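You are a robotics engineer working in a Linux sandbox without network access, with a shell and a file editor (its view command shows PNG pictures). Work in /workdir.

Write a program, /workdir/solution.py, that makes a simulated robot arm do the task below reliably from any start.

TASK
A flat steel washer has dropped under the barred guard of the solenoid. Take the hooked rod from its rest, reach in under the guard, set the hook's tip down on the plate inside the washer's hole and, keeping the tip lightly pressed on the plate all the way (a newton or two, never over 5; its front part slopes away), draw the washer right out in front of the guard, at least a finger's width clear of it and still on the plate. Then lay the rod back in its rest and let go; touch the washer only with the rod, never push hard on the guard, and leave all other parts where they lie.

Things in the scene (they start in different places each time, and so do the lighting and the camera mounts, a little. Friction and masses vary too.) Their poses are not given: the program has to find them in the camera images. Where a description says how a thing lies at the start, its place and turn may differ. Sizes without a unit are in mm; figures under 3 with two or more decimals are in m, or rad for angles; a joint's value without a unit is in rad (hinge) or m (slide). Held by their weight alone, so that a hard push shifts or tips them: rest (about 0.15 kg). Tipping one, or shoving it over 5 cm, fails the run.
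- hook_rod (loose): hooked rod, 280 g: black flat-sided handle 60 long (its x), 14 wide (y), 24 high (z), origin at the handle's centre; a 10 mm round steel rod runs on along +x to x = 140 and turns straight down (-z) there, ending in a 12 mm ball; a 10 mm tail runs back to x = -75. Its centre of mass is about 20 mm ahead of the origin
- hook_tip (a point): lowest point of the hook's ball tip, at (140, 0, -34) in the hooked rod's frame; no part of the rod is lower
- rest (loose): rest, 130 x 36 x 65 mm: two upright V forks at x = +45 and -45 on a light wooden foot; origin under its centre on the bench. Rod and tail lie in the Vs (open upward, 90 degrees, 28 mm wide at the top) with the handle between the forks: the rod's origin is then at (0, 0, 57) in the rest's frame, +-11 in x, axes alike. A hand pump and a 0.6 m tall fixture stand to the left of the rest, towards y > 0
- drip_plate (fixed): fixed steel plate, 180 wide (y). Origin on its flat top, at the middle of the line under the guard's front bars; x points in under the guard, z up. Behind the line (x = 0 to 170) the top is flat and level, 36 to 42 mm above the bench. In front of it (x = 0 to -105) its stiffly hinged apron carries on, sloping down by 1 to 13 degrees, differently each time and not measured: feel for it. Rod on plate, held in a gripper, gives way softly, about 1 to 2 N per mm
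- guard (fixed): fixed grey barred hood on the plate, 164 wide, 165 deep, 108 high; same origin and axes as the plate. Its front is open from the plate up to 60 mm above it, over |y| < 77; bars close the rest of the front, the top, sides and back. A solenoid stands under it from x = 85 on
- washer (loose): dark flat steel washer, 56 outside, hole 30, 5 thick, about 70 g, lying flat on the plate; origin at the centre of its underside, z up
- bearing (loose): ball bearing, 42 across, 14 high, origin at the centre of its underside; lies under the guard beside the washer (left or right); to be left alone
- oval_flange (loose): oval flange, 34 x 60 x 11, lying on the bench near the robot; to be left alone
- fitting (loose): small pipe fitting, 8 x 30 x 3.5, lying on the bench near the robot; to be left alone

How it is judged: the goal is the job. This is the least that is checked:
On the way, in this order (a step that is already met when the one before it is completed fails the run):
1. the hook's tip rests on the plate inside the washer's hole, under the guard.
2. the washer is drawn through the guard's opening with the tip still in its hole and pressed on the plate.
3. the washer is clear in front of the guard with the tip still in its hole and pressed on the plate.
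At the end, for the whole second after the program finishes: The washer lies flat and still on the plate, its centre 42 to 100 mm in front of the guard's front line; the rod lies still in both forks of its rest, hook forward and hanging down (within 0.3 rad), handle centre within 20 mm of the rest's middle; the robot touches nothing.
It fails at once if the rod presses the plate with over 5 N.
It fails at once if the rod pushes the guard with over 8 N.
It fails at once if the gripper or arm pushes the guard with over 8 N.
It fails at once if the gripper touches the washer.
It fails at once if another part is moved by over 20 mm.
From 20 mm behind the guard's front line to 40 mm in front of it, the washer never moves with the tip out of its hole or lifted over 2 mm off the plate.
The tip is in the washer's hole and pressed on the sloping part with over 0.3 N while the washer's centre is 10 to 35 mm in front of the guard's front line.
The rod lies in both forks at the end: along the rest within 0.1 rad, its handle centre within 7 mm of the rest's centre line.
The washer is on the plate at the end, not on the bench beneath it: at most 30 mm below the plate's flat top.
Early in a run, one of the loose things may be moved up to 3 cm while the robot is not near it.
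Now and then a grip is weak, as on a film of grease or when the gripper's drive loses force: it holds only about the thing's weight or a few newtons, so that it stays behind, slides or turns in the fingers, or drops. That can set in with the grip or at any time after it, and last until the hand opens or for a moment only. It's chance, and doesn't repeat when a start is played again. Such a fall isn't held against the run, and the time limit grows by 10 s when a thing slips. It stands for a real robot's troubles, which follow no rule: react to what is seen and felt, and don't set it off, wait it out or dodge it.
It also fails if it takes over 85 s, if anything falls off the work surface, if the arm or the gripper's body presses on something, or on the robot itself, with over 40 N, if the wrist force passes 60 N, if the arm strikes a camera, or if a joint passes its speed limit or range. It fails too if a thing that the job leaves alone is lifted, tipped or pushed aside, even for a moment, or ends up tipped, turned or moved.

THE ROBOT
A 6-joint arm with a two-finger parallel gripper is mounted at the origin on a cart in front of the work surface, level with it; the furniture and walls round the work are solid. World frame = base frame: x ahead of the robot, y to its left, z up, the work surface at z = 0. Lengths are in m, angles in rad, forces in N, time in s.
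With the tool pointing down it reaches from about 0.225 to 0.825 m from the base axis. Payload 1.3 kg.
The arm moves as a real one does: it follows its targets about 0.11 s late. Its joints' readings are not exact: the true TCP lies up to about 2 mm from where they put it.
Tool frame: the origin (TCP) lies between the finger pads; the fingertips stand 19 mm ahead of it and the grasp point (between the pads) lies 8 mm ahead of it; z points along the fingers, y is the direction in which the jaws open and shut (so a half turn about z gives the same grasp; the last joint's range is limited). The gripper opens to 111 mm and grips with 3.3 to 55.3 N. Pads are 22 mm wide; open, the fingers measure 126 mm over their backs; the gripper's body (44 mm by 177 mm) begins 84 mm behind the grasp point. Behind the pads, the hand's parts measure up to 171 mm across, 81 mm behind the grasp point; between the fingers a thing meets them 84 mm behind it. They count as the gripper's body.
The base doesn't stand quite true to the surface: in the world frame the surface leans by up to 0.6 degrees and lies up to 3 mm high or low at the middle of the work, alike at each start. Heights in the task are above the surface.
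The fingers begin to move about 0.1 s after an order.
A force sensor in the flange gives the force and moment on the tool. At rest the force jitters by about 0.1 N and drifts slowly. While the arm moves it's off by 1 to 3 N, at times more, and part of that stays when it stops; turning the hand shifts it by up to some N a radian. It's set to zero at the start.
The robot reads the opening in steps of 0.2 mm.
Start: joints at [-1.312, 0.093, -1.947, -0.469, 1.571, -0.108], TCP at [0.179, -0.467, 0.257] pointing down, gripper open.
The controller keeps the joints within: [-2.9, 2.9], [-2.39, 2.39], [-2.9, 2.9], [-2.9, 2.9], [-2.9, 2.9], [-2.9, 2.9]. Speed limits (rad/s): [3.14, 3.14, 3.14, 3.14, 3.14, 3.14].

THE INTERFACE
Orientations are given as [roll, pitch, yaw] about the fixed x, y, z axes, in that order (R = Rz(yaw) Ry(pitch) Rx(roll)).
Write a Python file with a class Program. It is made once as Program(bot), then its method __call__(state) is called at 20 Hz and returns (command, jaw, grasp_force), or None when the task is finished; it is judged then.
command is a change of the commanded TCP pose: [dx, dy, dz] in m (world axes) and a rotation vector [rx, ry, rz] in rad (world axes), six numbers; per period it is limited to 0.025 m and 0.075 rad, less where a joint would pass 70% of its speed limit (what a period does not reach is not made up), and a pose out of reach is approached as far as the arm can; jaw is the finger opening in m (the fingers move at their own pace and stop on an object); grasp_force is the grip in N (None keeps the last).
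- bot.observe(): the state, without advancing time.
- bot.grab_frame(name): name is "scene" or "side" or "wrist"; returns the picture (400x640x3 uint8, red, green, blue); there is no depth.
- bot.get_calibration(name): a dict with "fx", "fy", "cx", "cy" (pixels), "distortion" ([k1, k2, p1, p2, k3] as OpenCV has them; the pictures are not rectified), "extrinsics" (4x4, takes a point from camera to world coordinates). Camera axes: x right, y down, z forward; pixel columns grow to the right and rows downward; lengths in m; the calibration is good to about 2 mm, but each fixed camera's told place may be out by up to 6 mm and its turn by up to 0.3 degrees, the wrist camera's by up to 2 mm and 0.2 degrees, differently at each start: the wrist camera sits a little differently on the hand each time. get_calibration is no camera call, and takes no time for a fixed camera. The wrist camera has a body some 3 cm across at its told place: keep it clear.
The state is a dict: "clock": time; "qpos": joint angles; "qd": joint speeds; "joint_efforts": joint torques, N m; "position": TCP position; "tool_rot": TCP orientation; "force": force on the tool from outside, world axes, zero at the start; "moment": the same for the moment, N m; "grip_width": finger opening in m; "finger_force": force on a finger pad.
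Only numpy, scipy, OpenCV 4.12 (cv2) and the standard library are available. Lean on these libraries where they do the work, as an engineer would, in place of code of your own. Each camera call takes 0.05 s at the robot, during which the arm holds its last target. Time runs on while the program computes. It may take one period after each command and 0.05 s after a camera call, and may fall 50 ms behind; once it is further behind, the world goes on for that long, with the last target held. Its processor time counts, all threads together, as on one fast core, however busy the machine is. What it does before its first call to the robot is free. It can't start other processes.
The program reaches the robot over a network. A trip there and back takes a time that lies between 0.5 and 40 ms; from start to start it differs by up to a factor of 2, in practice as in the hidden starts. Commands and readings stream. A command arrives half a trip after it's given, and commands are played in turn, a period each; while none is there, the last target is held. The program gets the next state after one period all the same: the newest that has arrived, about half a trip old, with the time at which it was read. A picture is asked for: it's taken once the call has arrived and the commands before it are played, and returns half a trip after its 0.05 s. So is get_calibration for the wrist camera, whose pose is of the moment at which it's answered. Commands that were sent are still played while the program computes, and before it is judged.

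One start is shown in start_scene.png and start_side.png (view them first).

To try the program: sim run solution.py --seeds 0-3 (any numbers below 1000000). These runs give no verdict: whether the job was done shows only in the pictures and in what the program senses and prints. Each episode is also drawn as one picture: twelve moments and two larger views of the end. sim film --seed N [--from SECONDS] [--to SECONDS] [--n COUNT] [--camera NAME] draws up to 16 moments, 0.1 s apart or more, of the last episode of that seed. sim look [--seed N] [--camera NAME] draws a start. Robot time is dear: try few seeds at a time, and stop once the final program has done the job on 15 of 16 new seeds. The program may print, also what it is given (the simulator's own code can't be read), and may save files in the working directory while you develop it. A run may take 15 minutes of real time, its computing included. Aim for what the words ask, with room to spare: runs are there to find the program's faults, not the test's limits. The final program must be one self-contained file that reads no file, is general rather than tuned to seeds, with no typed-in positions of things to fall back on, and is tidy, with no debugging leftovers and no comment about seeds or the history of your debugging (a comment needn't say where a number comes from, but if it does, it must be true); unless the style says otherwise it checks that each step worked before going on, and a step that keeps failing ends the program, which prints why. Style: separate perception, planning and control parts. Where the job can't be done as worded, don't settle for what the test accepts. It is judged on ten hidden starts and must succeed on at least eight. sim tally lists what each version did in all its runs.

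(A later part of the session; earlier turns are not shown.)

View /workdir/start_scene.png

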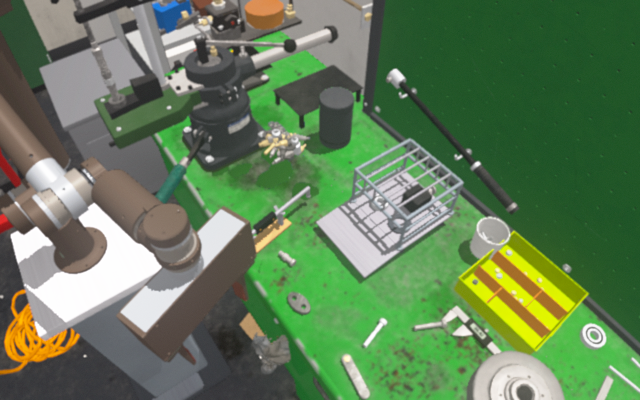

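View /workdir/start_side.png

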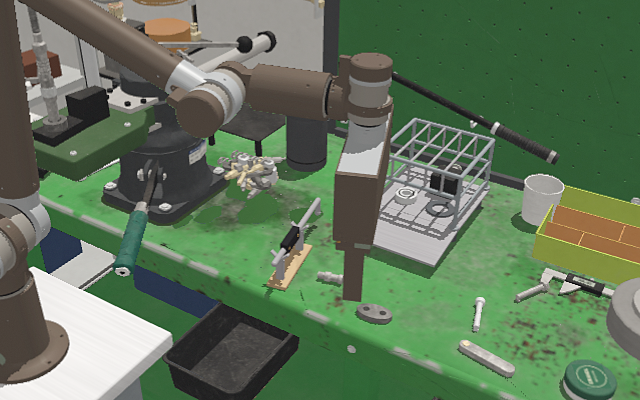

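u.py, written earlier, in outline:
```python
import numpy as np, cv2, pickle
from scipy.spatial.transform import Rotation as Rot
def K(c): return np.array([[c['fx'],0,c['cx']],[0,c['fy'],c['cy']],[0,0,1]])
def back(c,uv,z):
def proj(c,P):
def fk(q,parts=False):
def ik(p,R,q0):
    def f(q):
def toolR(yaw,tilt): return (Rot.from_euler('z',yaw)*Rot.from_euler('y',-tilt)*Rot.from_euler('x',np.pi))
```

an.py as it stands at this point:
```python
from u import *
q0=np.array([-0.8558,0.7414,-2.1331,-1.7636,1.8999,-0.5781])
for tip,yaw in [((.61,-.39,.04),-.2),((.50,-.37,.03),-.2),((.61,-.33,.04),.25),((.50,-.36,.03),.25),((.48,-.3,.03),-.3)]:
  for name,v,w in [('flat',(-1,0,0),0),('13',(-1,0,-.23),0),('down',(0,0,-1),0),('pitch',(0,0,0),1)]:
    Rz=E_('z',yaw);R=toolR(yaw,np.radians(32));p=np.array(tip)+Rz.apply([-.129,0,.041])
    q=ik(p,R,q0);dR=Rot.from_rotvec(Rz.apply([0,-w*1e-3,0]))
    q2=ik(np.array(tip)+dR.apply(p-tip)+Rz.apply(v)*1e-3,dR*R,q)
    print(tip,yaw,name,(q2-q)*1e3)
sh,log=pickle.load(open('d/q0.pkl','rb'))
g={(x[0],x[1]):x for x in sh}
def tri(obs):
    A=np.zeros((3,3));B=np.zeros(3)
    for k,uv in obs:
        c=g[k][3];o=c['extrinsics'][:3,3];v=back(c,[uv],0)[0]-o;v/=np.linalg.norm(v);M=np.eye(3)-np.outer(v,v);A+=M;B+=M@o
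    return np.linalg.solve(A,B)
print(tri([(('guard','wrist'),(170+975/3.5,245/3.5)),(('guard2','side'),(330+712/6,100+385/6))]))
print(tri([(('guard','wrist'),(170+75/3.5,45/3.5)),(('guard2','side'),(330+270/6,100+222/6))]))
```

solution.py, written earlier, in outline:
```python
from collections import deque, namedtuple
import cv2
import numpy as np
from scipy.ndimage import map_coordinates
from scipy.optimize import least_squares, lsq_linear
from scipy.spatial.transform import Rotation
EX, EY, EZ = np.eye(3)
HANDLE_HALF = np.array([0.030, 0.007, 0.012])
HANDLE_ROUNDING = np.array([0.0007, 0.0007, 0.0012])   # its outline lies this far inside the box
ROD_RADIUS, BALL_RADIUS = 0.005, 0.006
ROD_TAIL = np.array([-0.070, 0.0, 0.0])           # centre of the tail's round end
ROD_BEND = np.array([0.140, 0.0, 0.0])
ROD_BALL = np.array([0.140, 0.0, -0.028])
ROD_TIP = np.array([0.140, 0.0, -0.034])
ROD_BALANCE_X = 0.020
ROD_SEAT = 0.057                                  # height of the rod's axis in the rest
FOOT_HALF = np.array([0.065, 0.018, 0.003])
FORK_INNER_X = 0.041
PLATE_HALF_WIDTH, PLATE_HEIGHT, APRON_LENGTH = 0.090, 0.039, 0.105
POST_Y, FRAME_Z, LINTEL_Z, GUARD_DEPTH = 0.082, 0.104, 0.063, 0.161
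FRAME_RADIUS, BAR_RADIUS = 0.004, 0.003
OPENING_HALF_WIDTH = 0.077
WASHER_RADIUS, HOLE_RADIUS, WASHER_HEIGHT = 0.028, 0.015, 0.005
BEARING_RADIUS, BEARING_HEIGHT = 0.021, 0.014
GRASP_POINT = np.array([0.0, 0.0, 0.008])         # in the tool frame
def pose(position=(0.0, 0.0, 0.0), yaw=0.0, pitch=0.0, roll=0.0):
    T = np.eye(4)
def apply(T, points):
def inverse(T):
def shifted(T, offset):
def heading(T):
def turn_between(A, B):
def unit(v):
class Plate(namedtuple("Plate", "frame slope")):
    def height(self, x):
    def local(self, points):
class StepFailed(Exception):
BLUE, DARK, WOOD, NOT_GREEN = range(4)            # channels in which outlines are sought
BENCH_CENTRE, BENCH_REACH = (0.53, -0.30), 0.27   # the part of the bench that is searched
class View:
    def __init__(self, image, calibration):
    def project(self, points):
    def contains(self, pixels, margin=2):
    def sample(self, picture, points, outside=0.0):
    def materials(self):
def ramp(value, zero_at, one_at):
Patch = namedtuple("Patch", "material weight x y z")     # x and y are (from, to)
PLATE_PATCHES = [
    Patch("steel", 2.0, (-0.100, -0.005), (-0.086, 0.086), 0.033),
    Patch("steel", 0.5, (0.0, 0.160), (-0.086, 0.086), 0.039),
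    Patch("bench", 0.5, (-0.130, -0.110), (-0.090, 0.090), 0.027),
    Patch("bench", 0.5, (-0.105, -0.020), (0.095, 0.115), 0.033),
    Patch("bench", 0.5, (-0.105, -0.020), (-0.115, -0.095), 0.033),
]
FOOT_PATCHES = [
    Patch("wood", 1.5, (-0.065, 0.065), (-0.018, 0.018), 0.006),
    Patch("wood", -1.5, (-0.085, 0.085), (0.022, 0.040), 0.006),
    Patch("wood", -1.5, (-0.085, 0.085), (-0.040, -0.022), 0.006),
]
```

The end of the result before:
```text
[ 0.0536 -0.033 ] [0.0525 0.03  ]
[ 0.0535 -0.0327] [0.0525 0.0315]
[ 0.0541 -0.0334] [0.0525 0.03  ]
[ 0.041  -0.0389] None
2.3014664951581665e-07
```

```bash
cd /workdir; cat > pl.py <<'E'
from u import *
import sys,glob,os
fn=sys.argv[1] if len(sys.argv)>1 else max(glob.glob('d/r_*.pkl'),key=os.path.getmtime)
d=pickle.load(open(fn,'rb'))
for n in d['notes']: print(n)
T=d['tip'];t=T[:,0];L=[s for s in d['log'] if t[0]-5<s['clock']<t[-1]+1.5];tl=np.array([s['clock'] for s in L]);A=lambda k:np.array([s[k] for s in L])
F=A('force');M=A('moment');i0=np.searchsorted(tl,t[0])
plot('d/m.png',[('tip x',[(t,T[:,1]*1e3)]),('gap, goal-tip z',[(t,np.minimum(T[:,10]*1e3,5)),(t,(T[:,6]-T[:,3])*1e3)]),('F plate xyz',[(t,T[:,7+i]) for i in range(3)]),('F world',[(tl,F[:,i]-F[i0,i]) for i in range(3)]),('M',[(tl,M[:,i]-M[i0,i]) for i in range(3)]),('pitch',[(tl,A('tool_rot')[:,1])]),('eff',[(tl,A('joint_efforts')[:,i]-A('joint_efforts')[i0,i]) for i in range(5)])],H=160)
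im=[x[1][:,:,::-1] for x in d['shots'] if x[0]=='wrist']
while len(im)%3: im.append(im[0]*0)
cv2.imwrite('d/m2.png',np.vstack([np.hstack(im[i:i+3]) for i in range(0,len(im),3)]))
E
time sim run dev.py --seeds 0-0; python3 pl.py
```

View /workdir/d/m.png

View /workdir/d/m2.png

```text
seed 0: ran (40.18 s, 0.56 s of it while the program computed)
  peaks (forces smoothed over 0.04 s; joint_speed as a share of its limit): {'wrist_N': 3.99, 'joint_speed': 0.26}
  printed:
      4.5 s  plate [ 0.614  -0.3764  0.0376] -0.24884840767902092 0.1950110195823486 washer [ 0.0523 -0.0328] bearing [0.051 0.03 ]
      7.2 s  rest [ 0.4618 -0.173   0.0012] 0.23686533910361462 rod [-0.001  -0.0005  0.0564] 0.2361893743238961
     10.4 s  grip 0.013736 [[ 0.0003 -0.0007 -0.0005]
     [ 0.0005 -0.0006  0.0004]]
     12.1 s  washer [ 0.0528 -0.0335] None
     19.3 s  level -0.0022388620594794573 tip [ 0.0499 -0.0336 -0.0022]
     31.4 s  drawn gap 0.0034145777316785843 tip [-0.0728 -0.0339 -0.0132]
     33.2 s  washer [-0.0642 -0.0337]
     34.9 s  grip [[ 0.0002 -0.0012 -0.0007]
     [ 0.0005 -0.0009  0.0005]]
     38.6 s  rod [-0.0008 -0.001   0.0559] 0.23678152304683672
    /workdir/d/r_1916367.pkl
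seed 0 drawn, picture: /workdir/pics/film_3_0.png
1 run
('search', (array([ 0.6  , -0.385, -0.3  ]), 0.8267934322357178))
('search', (array([ 0.465, -0.17 ,  0.225]), 0.7639796998765733))
('search', (array([ 0.615, -0.382, -0.3  ]), 0.9441885266985212))
('fit', array([ 0.614 , -0.3764,  0.0376, -0.2488,  0.195 ]), 0.75)
('ring', (array([ 0.0515, -0.0315]), 0.6701880097389221))
('fit', array([ 0.0523, -0.0328]), 0.65)
('ring', (array([0.051, 0.03 ]), 0.7249866127967834))
plate [ 0.614  -0.3764  0.0376] -0.24884840767902092 0.1950110195823486 washer [ 0.0523 -0.0328] bearing [0.051 0.03 ]
('search', (array([ 0.462, -0.173,  0.225]), 0.404584805170695))
('fit', array([ 0.4618, -0.173 ,  0.0012,  0.2369]), 0.72)
('search', (array([ 0.4618, -0.173 ,  0.2369]), 0.8513724009195963))
('fit', array([ 0.461 , -0.1736,  0.0576,  0.2362]), 0.89)
rest [ 0.4618 -0.173   0.0012] 0.23686533910361462 rod [-0.001  -0.0005  0.0564] 0.2361893743238961
('fit', array([ 0.0005, -0.0006,  0.0003, -0.001 ,  0.0065]), 0.89)
grip 0.013736 [[ 0.0003 -0.0007 -0.0005]
 [ 0.0005 -0.0006  0.0004]]
('ring', (array([ 0.05 , -0.033]), 0.5461826324462891))
('fit', array([ 0.0528, -0.0335]), 0.65)
('ring', (array([0.039 , 0.0315]), 0.2707352638244629))
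washer [ 0.0528 -0.0335] None
level -0.0022388620594794573 tip [ 0.0499 -0.0336 -0.0022]
drawn gap 0.0034145777316785843 tip [-0.0728 -0.0339 -0.0132]
('ring', (array([-0.0655, -0.033 ]), 0.6797422766685486))
('fit', array([-0.0642, -0.0337]), 0.56)
washer [-0.0642 -0.0337]
('fit', array([ 0.0005, -0.001 ,  0.0004, -0.0016,  0.0089]), 0.92)
grip [[ 0.0002 -0.0012 -0.0007]
 [ 0.0005 -0.0009  0.0005]]
('search', (array([ 0.4648, -0.173 ,  0.2369]), 0.8083635965983073))
('fit', array([ 0.4613, -0.1741,  0.0571,  0.2368]), 1.0)
rod [-0.0008 -0.001   0.0559] 0.23678152304683672

real	0m47.401s
user	0m0.032s
sys	0m0.012s
```

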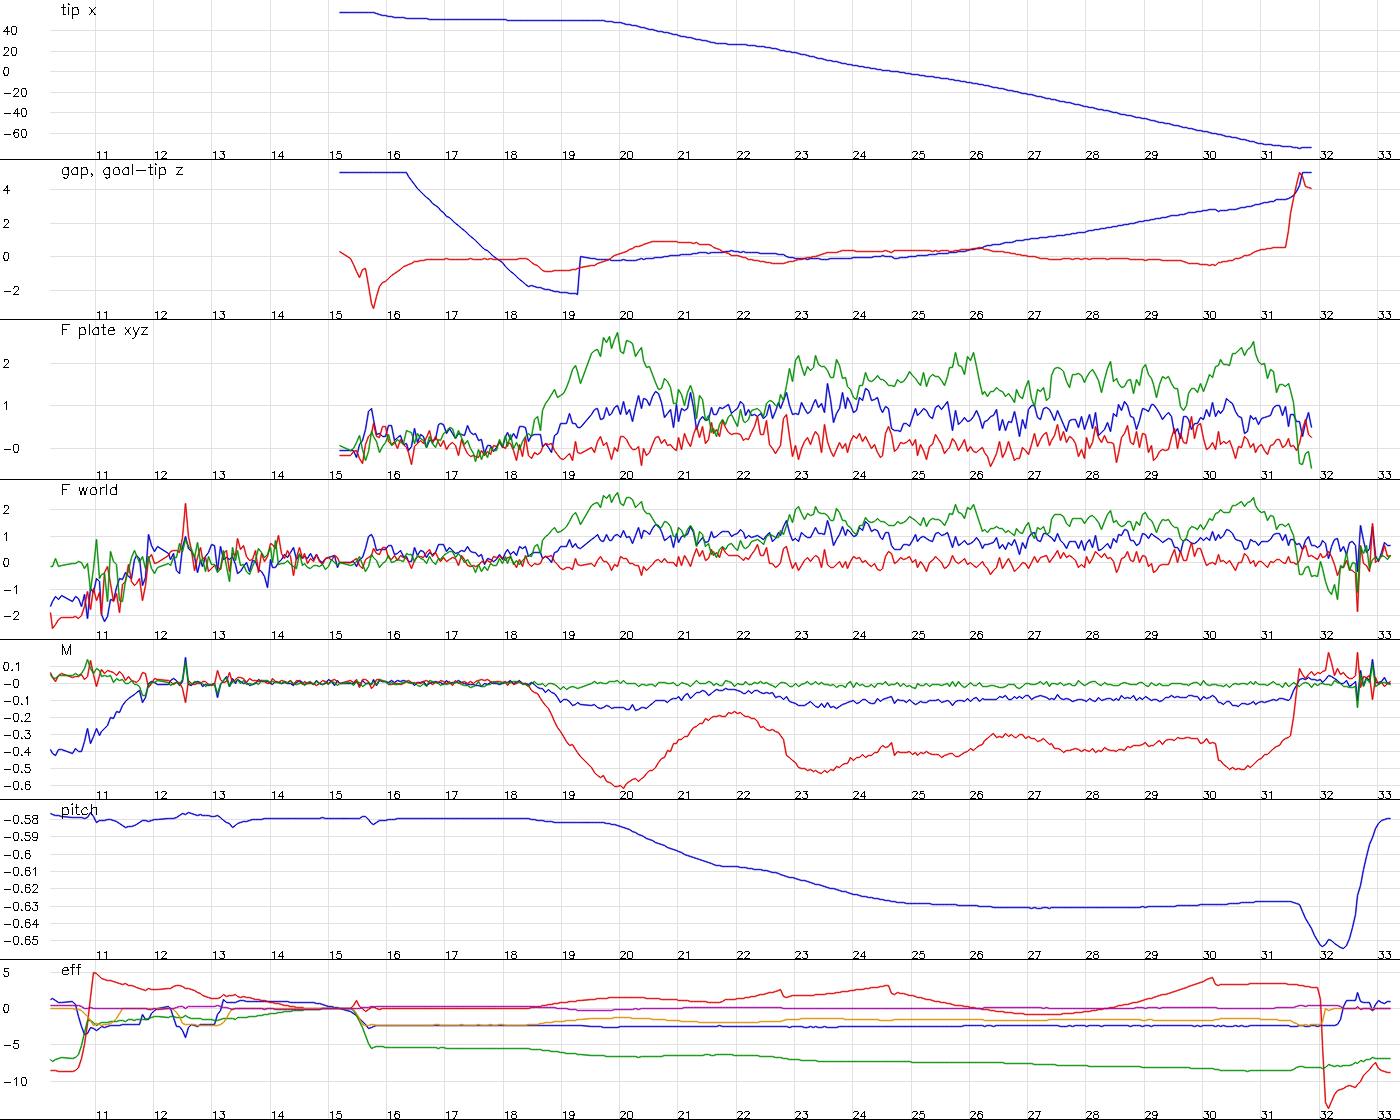

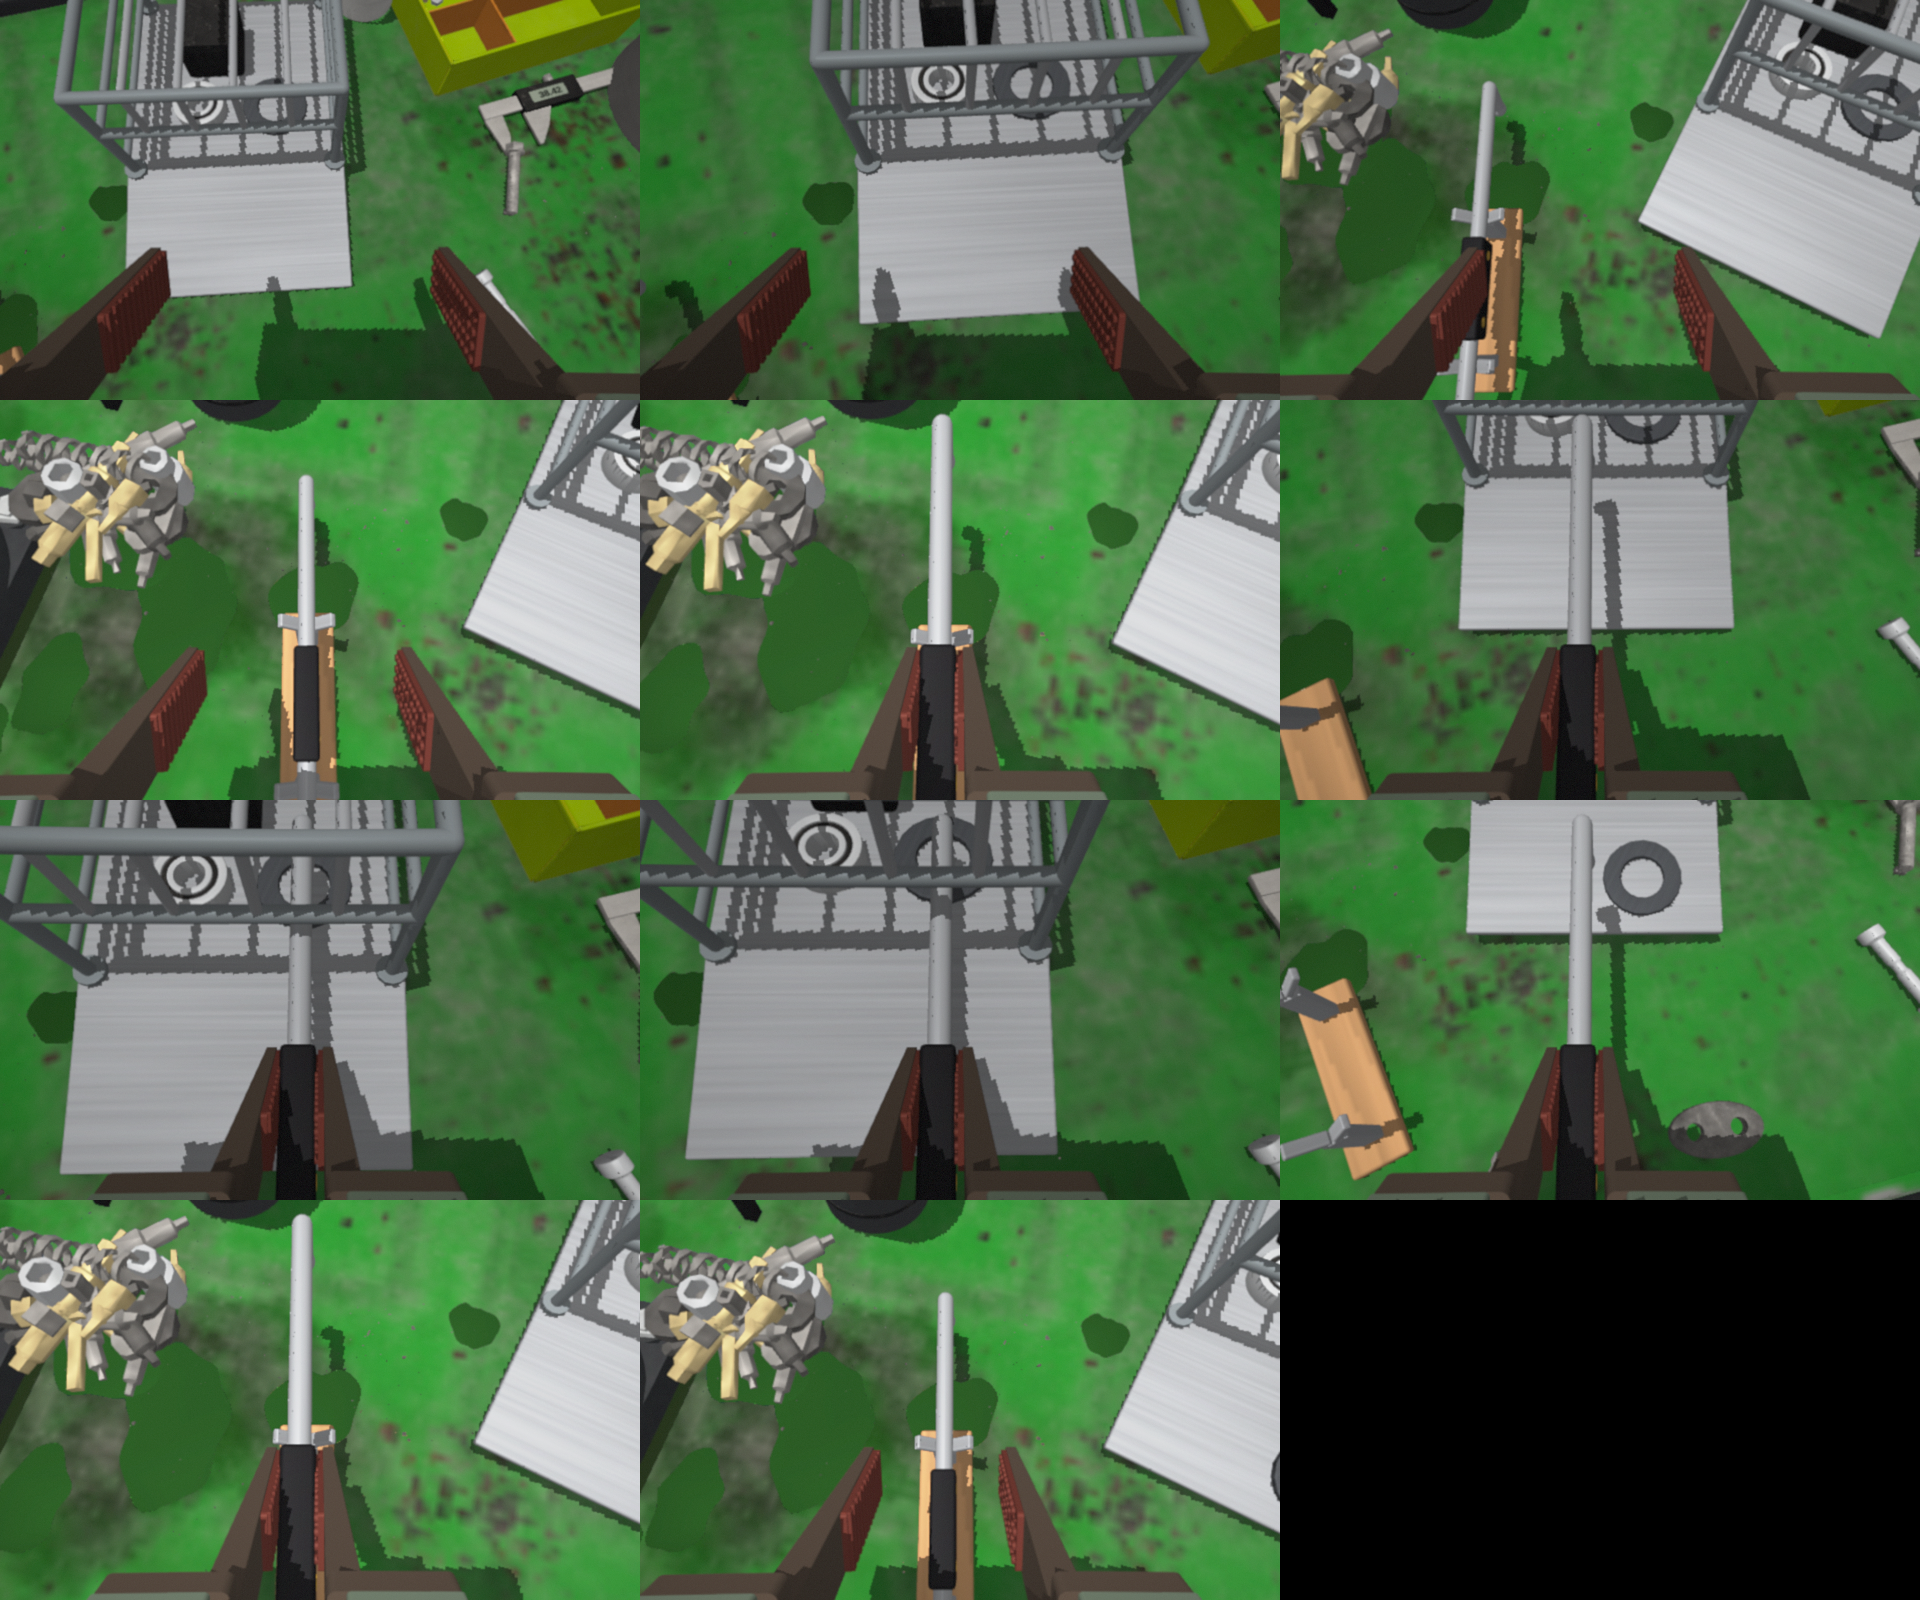

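```bash
cd /workdir; cat > an.py <<'E'
from u import *
from solution import *
from scipy import signal
d=pickle.load(open('d/r_1916367.pkl','rb'));T=d['tip'];L=d['log'];tl=np.array([s['clock'] for s in L]);A=lambda k:np.array([s[k] for s in L])
R=d['plate'][0][:3,:3];F=A('force')@R;M=A('moment')@R
for a,b in [(14.6,15.2),(16.5,17.3),(17.4,18.2),(19,19.4),(19.6,20.2),(21.5,22.2),(23,23.6),(24,24.5),(26.3,27),(27.5,29),(30.3,30.8),(31.7,31.95),(33.1,33.4)]:
    k=(tl>a)&(tl<b)
    if a<15:F0=F[k].mean(0);M0=M[k].mean(0)
    print(a,F[k].mean(0)-F0,M[k].mean(0)-M0,F[k].std(0),M[k].std(0))
k=(T[:,0]>18.2)&(T[:,0]<24);t=T[k,0];my=-np.interp(t,tl,M[:,1]-M0[1])/.25
X=np.c_[my,T[k,1],np.ones(k.sum())];c=np.linalg.lstsq(X[my>.3],T[k,3][my>.3],rcond=None)[0];print('compliance',c,np.std((X@c-T[k,3])[my>.3]))
e=(T[k,3]-T[k,6])*1e3;X=np.c_[e,np.cumsum(e)*.05,t-t[0],np.ones(len(t))];c=np.linalg.lstsq(X,my,rcond=None)[0];print(c,np.std(X@c-my))
for s in L[135:215:3]: print('%.2f'%s['clock'],s['position'],s['force'],s['moment'],s['grip_width'],s['finger_force'])
for s in L[-85:-25:3]: print('%.2f'%s['clock'],s['position'],s['force'],s['moment'],s['grip_width'],s['finger_force'])
E
python3 an.py
```

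```text
14.6 [0. 0. 0.] [0. 0. 0.] [0.1308 0.129  0.1032] [0.0109 0.0092 0.0082]
16.5 [0.2657 0.1423 0.3074] [ 0.0011 -0.0002 -0.0043] [0.1562 0.1288 0.1399] [0.0083 0.0075 0.0094]
17.4 [ 0.1192 -0.0363  0.0315] [-0.0073  0.0019 -0.005 ] [0.1604 0.1262 0.1757] [0.0086 0.0083 0.0118]
19 [ 0.5353 -0.1236  1.686 ] [-0.0208 -0.3949 -0.0277] [0.1028 0.1346 0.2227] [0.0096 0.0376 0.0062]
19.6 [0.8146 0.0983 2.4997] [ 0.0013 -0.6048  0.0025] [0.1243 0.1618 0.1709] [0.0089 0.0229 0.0068]
21.5 [0.8539 0.3772 0.6566] [-0.0008 -0.2005 -0.003 ] [0.1115 0.1381 0.1648] [0.0095 0.0147 0.01  ]
23 [0.935  0.1723 1.993 ] [ 0.0012 -0.5301 -0.0046] [0.1963 0.217  0.1308] [0.0105 0.0165 0.0082]
24 [1.0671 0.1283 1.565 ] [-0.0025 -0.4414 -0.0136] [0.1808 0.1744 0.198 ] [0.0111 0.0193 0.0092]
26.3 [ 0.5705 -0.1265  1.3308] [-0.0097 -0.3284 -0.018 ] [0.1732 0.1626 0.1004] [0.0086 0.0102 0.0077]
27.5 [0.6175 0.1796 1.7015] [ 0.0039 -0.4046 -0.0056] [0.2097 0.2145 0.1793] [0.0089 0.0126 0.0079]
30.3 [0.7568 0.0938 2.2088] [ 0.0012 -0.5125 -0.0108] [0.2606 0.1417 0.1502] [0.0088 0.0159 0.0073]
31.7 [ 0.4871  0.3846 -0.2494] [ 0.0094  0.0484 -0.0066] [0.1809 0.1691 0.1592] [0.0052 0.0129 0.0096]
33.1 [0.4588 0.3782 0.3202] [ 0.008  -0.0053 -0.0022] [0.0084 0.2084 0.0632] [0.0174 0.0071 0.0054]
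compliance [-0.0003  0.0002 -0.0017] 2.2002345959503948e-05
[-0.0286  2.1118  0.5093 -0.0895] 0.08245380485146692
7.92 [ 0.463  -0.1696  0.1174] [-6.9914 -3.5746 -2.7067] [-0.2418  0.5747  0.027 ] 0.05151 0.0
8.07 [ 0.4674 -0.1696  0.105 ] [-6.699  -3.6162 -3.3909] [-0.2354  0.5806  0.0117] 0.050096 0.0
8.22 [ 0.471  -0.1695  0.0933] [-7.1419 -4.1639 -2.5242] [-0.2317  0.5742  0.0137] 0.050096 0.0
8.38 [ 0.4727 -0.1698  0.0821] [-7.031  -4.927  -3.2919] [-0.2369  0.5849  0.0215] 0.050096 0.0
8.53 [ 0.4734 -0.1703  0.0713] [-7.012  -3.9285 -3.5568] [-0.2287  0.5726  0.0184] 0.050096 0.0
8.68 [ 0.4737 -0.1705  0.0641] [-6.8303 -4.5814 -3.6775] [-0.2252  0.5854  0.0218] 0.050096 0.0
8.82 [ 0.474  -0.1707  0.0631] [-6.8553 -4.2857 -3.2954] [-0.2212  0.5912  0.008 ] 0.050096 0.0
8.97 [ 0.474  -0.1707  0.0632] [-6.782  -4.5582 -3.1722] [-0.2279  0.5768  0.0267] 0.049692 0.0
9.12 [ 0.4741 -0.1707  0.0632] [-6.9009 -4.2172 -2.9518] [-0.2552  0.5796  0.0308] 0.031512 0.0
9.28 [ 0.474  -0.1704  0.0631] [-7.248  -3.6245 -3.1112] [-0.1491  0.6647  0.0958] 0.013736 49.97721076011658
9.43 [ 0.474  -0.1704  0.0631] [-7.1937 -3.7392 -3.1506] [-0.1336  0.6371  0.0926] 0.013736 49.976815581321716
9.57 [ 0.474  -0.1704  0.0631] [-5.928  -4.2046 -3.7045] [-0.2012  0.4449  0.0312] 0.013736 49.97669577598572
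9.72 [ 0.4738 -0.1721  0.0725] [-6.9176 -4.4132 -6.5822] [-0.3087  0.8196  0.0087] 0.013736 49.97619152069092
9.88 [ 0.4744 -0.1727  0.0913] [-7.1833 -4.2189 -5.9475] [-0.3142  0.8611  0.0171] 0.013736 49.97652590274811
10.03 [ 0.4743 -0.1725  0.1072] [-7.126  -3.4966 -6.7501] [-0.2888  0.8536  0.0151] 0.013736 49.97651696205139
10.18 [ 0.4741 -0.1723  0.1137] [-6.6128 -4.1625 -5.978 ] [-0.2978  0.8482  0.0105] 0.013736 49.97652590274811
10.32 [ 0.4742 -0.1719  0.1151] [-6.6065 -4.6388 -5.8884] [-0.3299  0.8325  0.0017] 0.013736 49.97657239437103
10.62 [ 0.474  -0.1707  0.1158] [-6.7753 -4.358  -6.1065] [-0.3207  0.8583  0.0149] 0.013736 49.97660994529724
10.77 [ 0.474  -0.1707  0.1159] [-6.9688 -4.2862 -6.0322] [-0.3089  0.8777  0.03  ] 0.013736 49.97665822505951
10.92 [ 0.4724 -0.1783  0.116 ] [-6.3072 -4.0672 -7.1041] [-0.2619  0.956   0.0599] 0.013736 49.976584911346436
11.07 [ 0.473  -0.2003  0.1193] [-6.0243 -3.4306 -6.6602] [-0.2151  0.8691  0.0477] 0.013736 49.976343512535095
11.22 [ 0.472  -0.2284  0.1195] [-7.3576 -2.4481 -7.524 ] [-0.1561  0.8979  0.0103] 0.013736 49.97613251209259
11.37 [ 0.4709 -0.2587  0.1206] [-6.2781 -3.48   -6.1181] [-0.0722  0.8662 -0.0002] 0.013736 49.97600197792053
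11.52 [ 0.4701 -0.288   0.1226] [-5.6812 -2.9982 -6.7454] [-0.0149  0.8406 -0.0294] 0.013736 49.97588753700256
11.67 [ 0.4686 -0.3125  0.123 ] [-5.2216 -3.178  -5.589 ] [ 0.0297  0.8328 -0.0364] 0.013736 49.97613251209259
11.82 [ 0.4657 -0.3311  0.1226] [-6.1818 -3.7382 -5.8088] [-0.0176  0.8885 -0.1012] 0.013736 49.977083802223206
11.97 [ 0.4678 -0.3328  0.1223] [-4.6821 -1.9972 -6.2899] [ 0.1031  0.8242 -0.0241] 0.013736 49.976715445518494
34.30 [ 0.4529 -0.2097  0.1167] [-6.8729 -3.7125 -6.5773] [-0.1938  0.8633  0.0074] 0.013736 49.976529479026794
34.45 [ 0.4634 -0.1842  0.1147] [-7.2592 -4.0584 -6.3945] [-0.2629  0.9068  0.0184] 0.013736 49.97670650482178
34.60 [ 0.4708 -0.1727  0.1151] [-6.8743 -4.745  -5.9588] [-0.299   0.8659  0.0232] 0.013736 49.976733326911926
34.75 [ 0.4734 -0.1697  0.1154] [-6.7611 -4.3805 -5.7294] [-0.2976  0.8611  0.0323] 0.013736 49.9762487411499
35.04 [ 0.474  -0.1699  0.1158] [-6.7952 -4.1748 -5.975 ] [-0.2981  0.8524  0.0125] 0.013736 49.976617097854614
35.19 [ 0.474  -0.17    0.1158] [-6.7089 -4.3257 -6.505 ] [-0.3082  0.8746  0.0231] 0.013736 49.97649371623993
35.34 [ 0.4749 -0.1705  0.1115] [-6.3885 -4.3754 -5.0484] [-0.2867  0.86    0.0247] 0.013736 49.97673153877258
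35.49 [ 0.4751 -0.1706  0.0987] [-6.9774 -5.0608 -5.8627] [-0.3194  0.892  -0.0014] 0.013736 49.97660458087921
35.64 [ 0.4747 -0.1704  0.0854] [-6.2717 -4.3822 -6.2152] [-0.2918  0.8782  0.0274] 0.013736 49.976980090141296
35.79 [ 0.474 -0.17   0.075] [-6.7646 -3.8048 -6.1937] [-0.2988  0.89    0.0303] 0.013736 49.97601807117462
35.94 [ 0.4738 -0.1704  0.0713] [-6.8866 -4.4291 -5.7722] [-0.2939  0.8823  0.0183] 0.013736 49.976009130477905
36.09 [ 0.474  -0.1707  0.0703] [-6.7207 -4.1335 -5.5308] [-0.2963  0.8626  0.0226] 0.013736 49.97652769088745
36.24 [ 0.4739 -0.1707  0.0681] [-6.8184 -4.3812 -5.8547] [-0.2982  0.8523  0.0177] 0.013736 49.97670650482178
36.39 [ 0.4739 -0.1707  0.0656] [-6.9649 -4.3528 -5.992 ] [-0.2974  0.8715  0.0249] 0.013736 49.97723400592804
36.54 [ 0.4738 -0.1707  0.0636] [-6.8174 -4.2545 -5.9909] [-0.2873  0.8796  0.02  ] 0.013736 49.9773645401001
36.69 [ 0.474  -0.1705  0.0632] [-7.0639 -3.5395 -5.3354] [-0.2293  0.8575  0.0664] 0.013736 49.976567029953
36.84 [ 0.474  -0.1704  0.0632] [-7.1875 -3.8538 -5.1367] [-0.2106  0.8185  0.0676] 0.013736 49.97612535953522
36.99 [ 0.4747 -0.171   0.0645] [-6.5051 -4.6404 -2.6522] [-0.2484  0.5576  0.018 ] 0.01818 0.0
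37.14 [ 0.4749 -0.1712  0.0644] [-6.8803 -4.4132 -2.8363] [-0.2168  0.5718  0.0287] 0.039996000000000004 0.0
37.29 [ 0.4748 -0.1712  0.0642] [-6.8392 -4.4555 -3.3704] [-0.2289  0.5913  0.01  ] 0.04949 0.0
```

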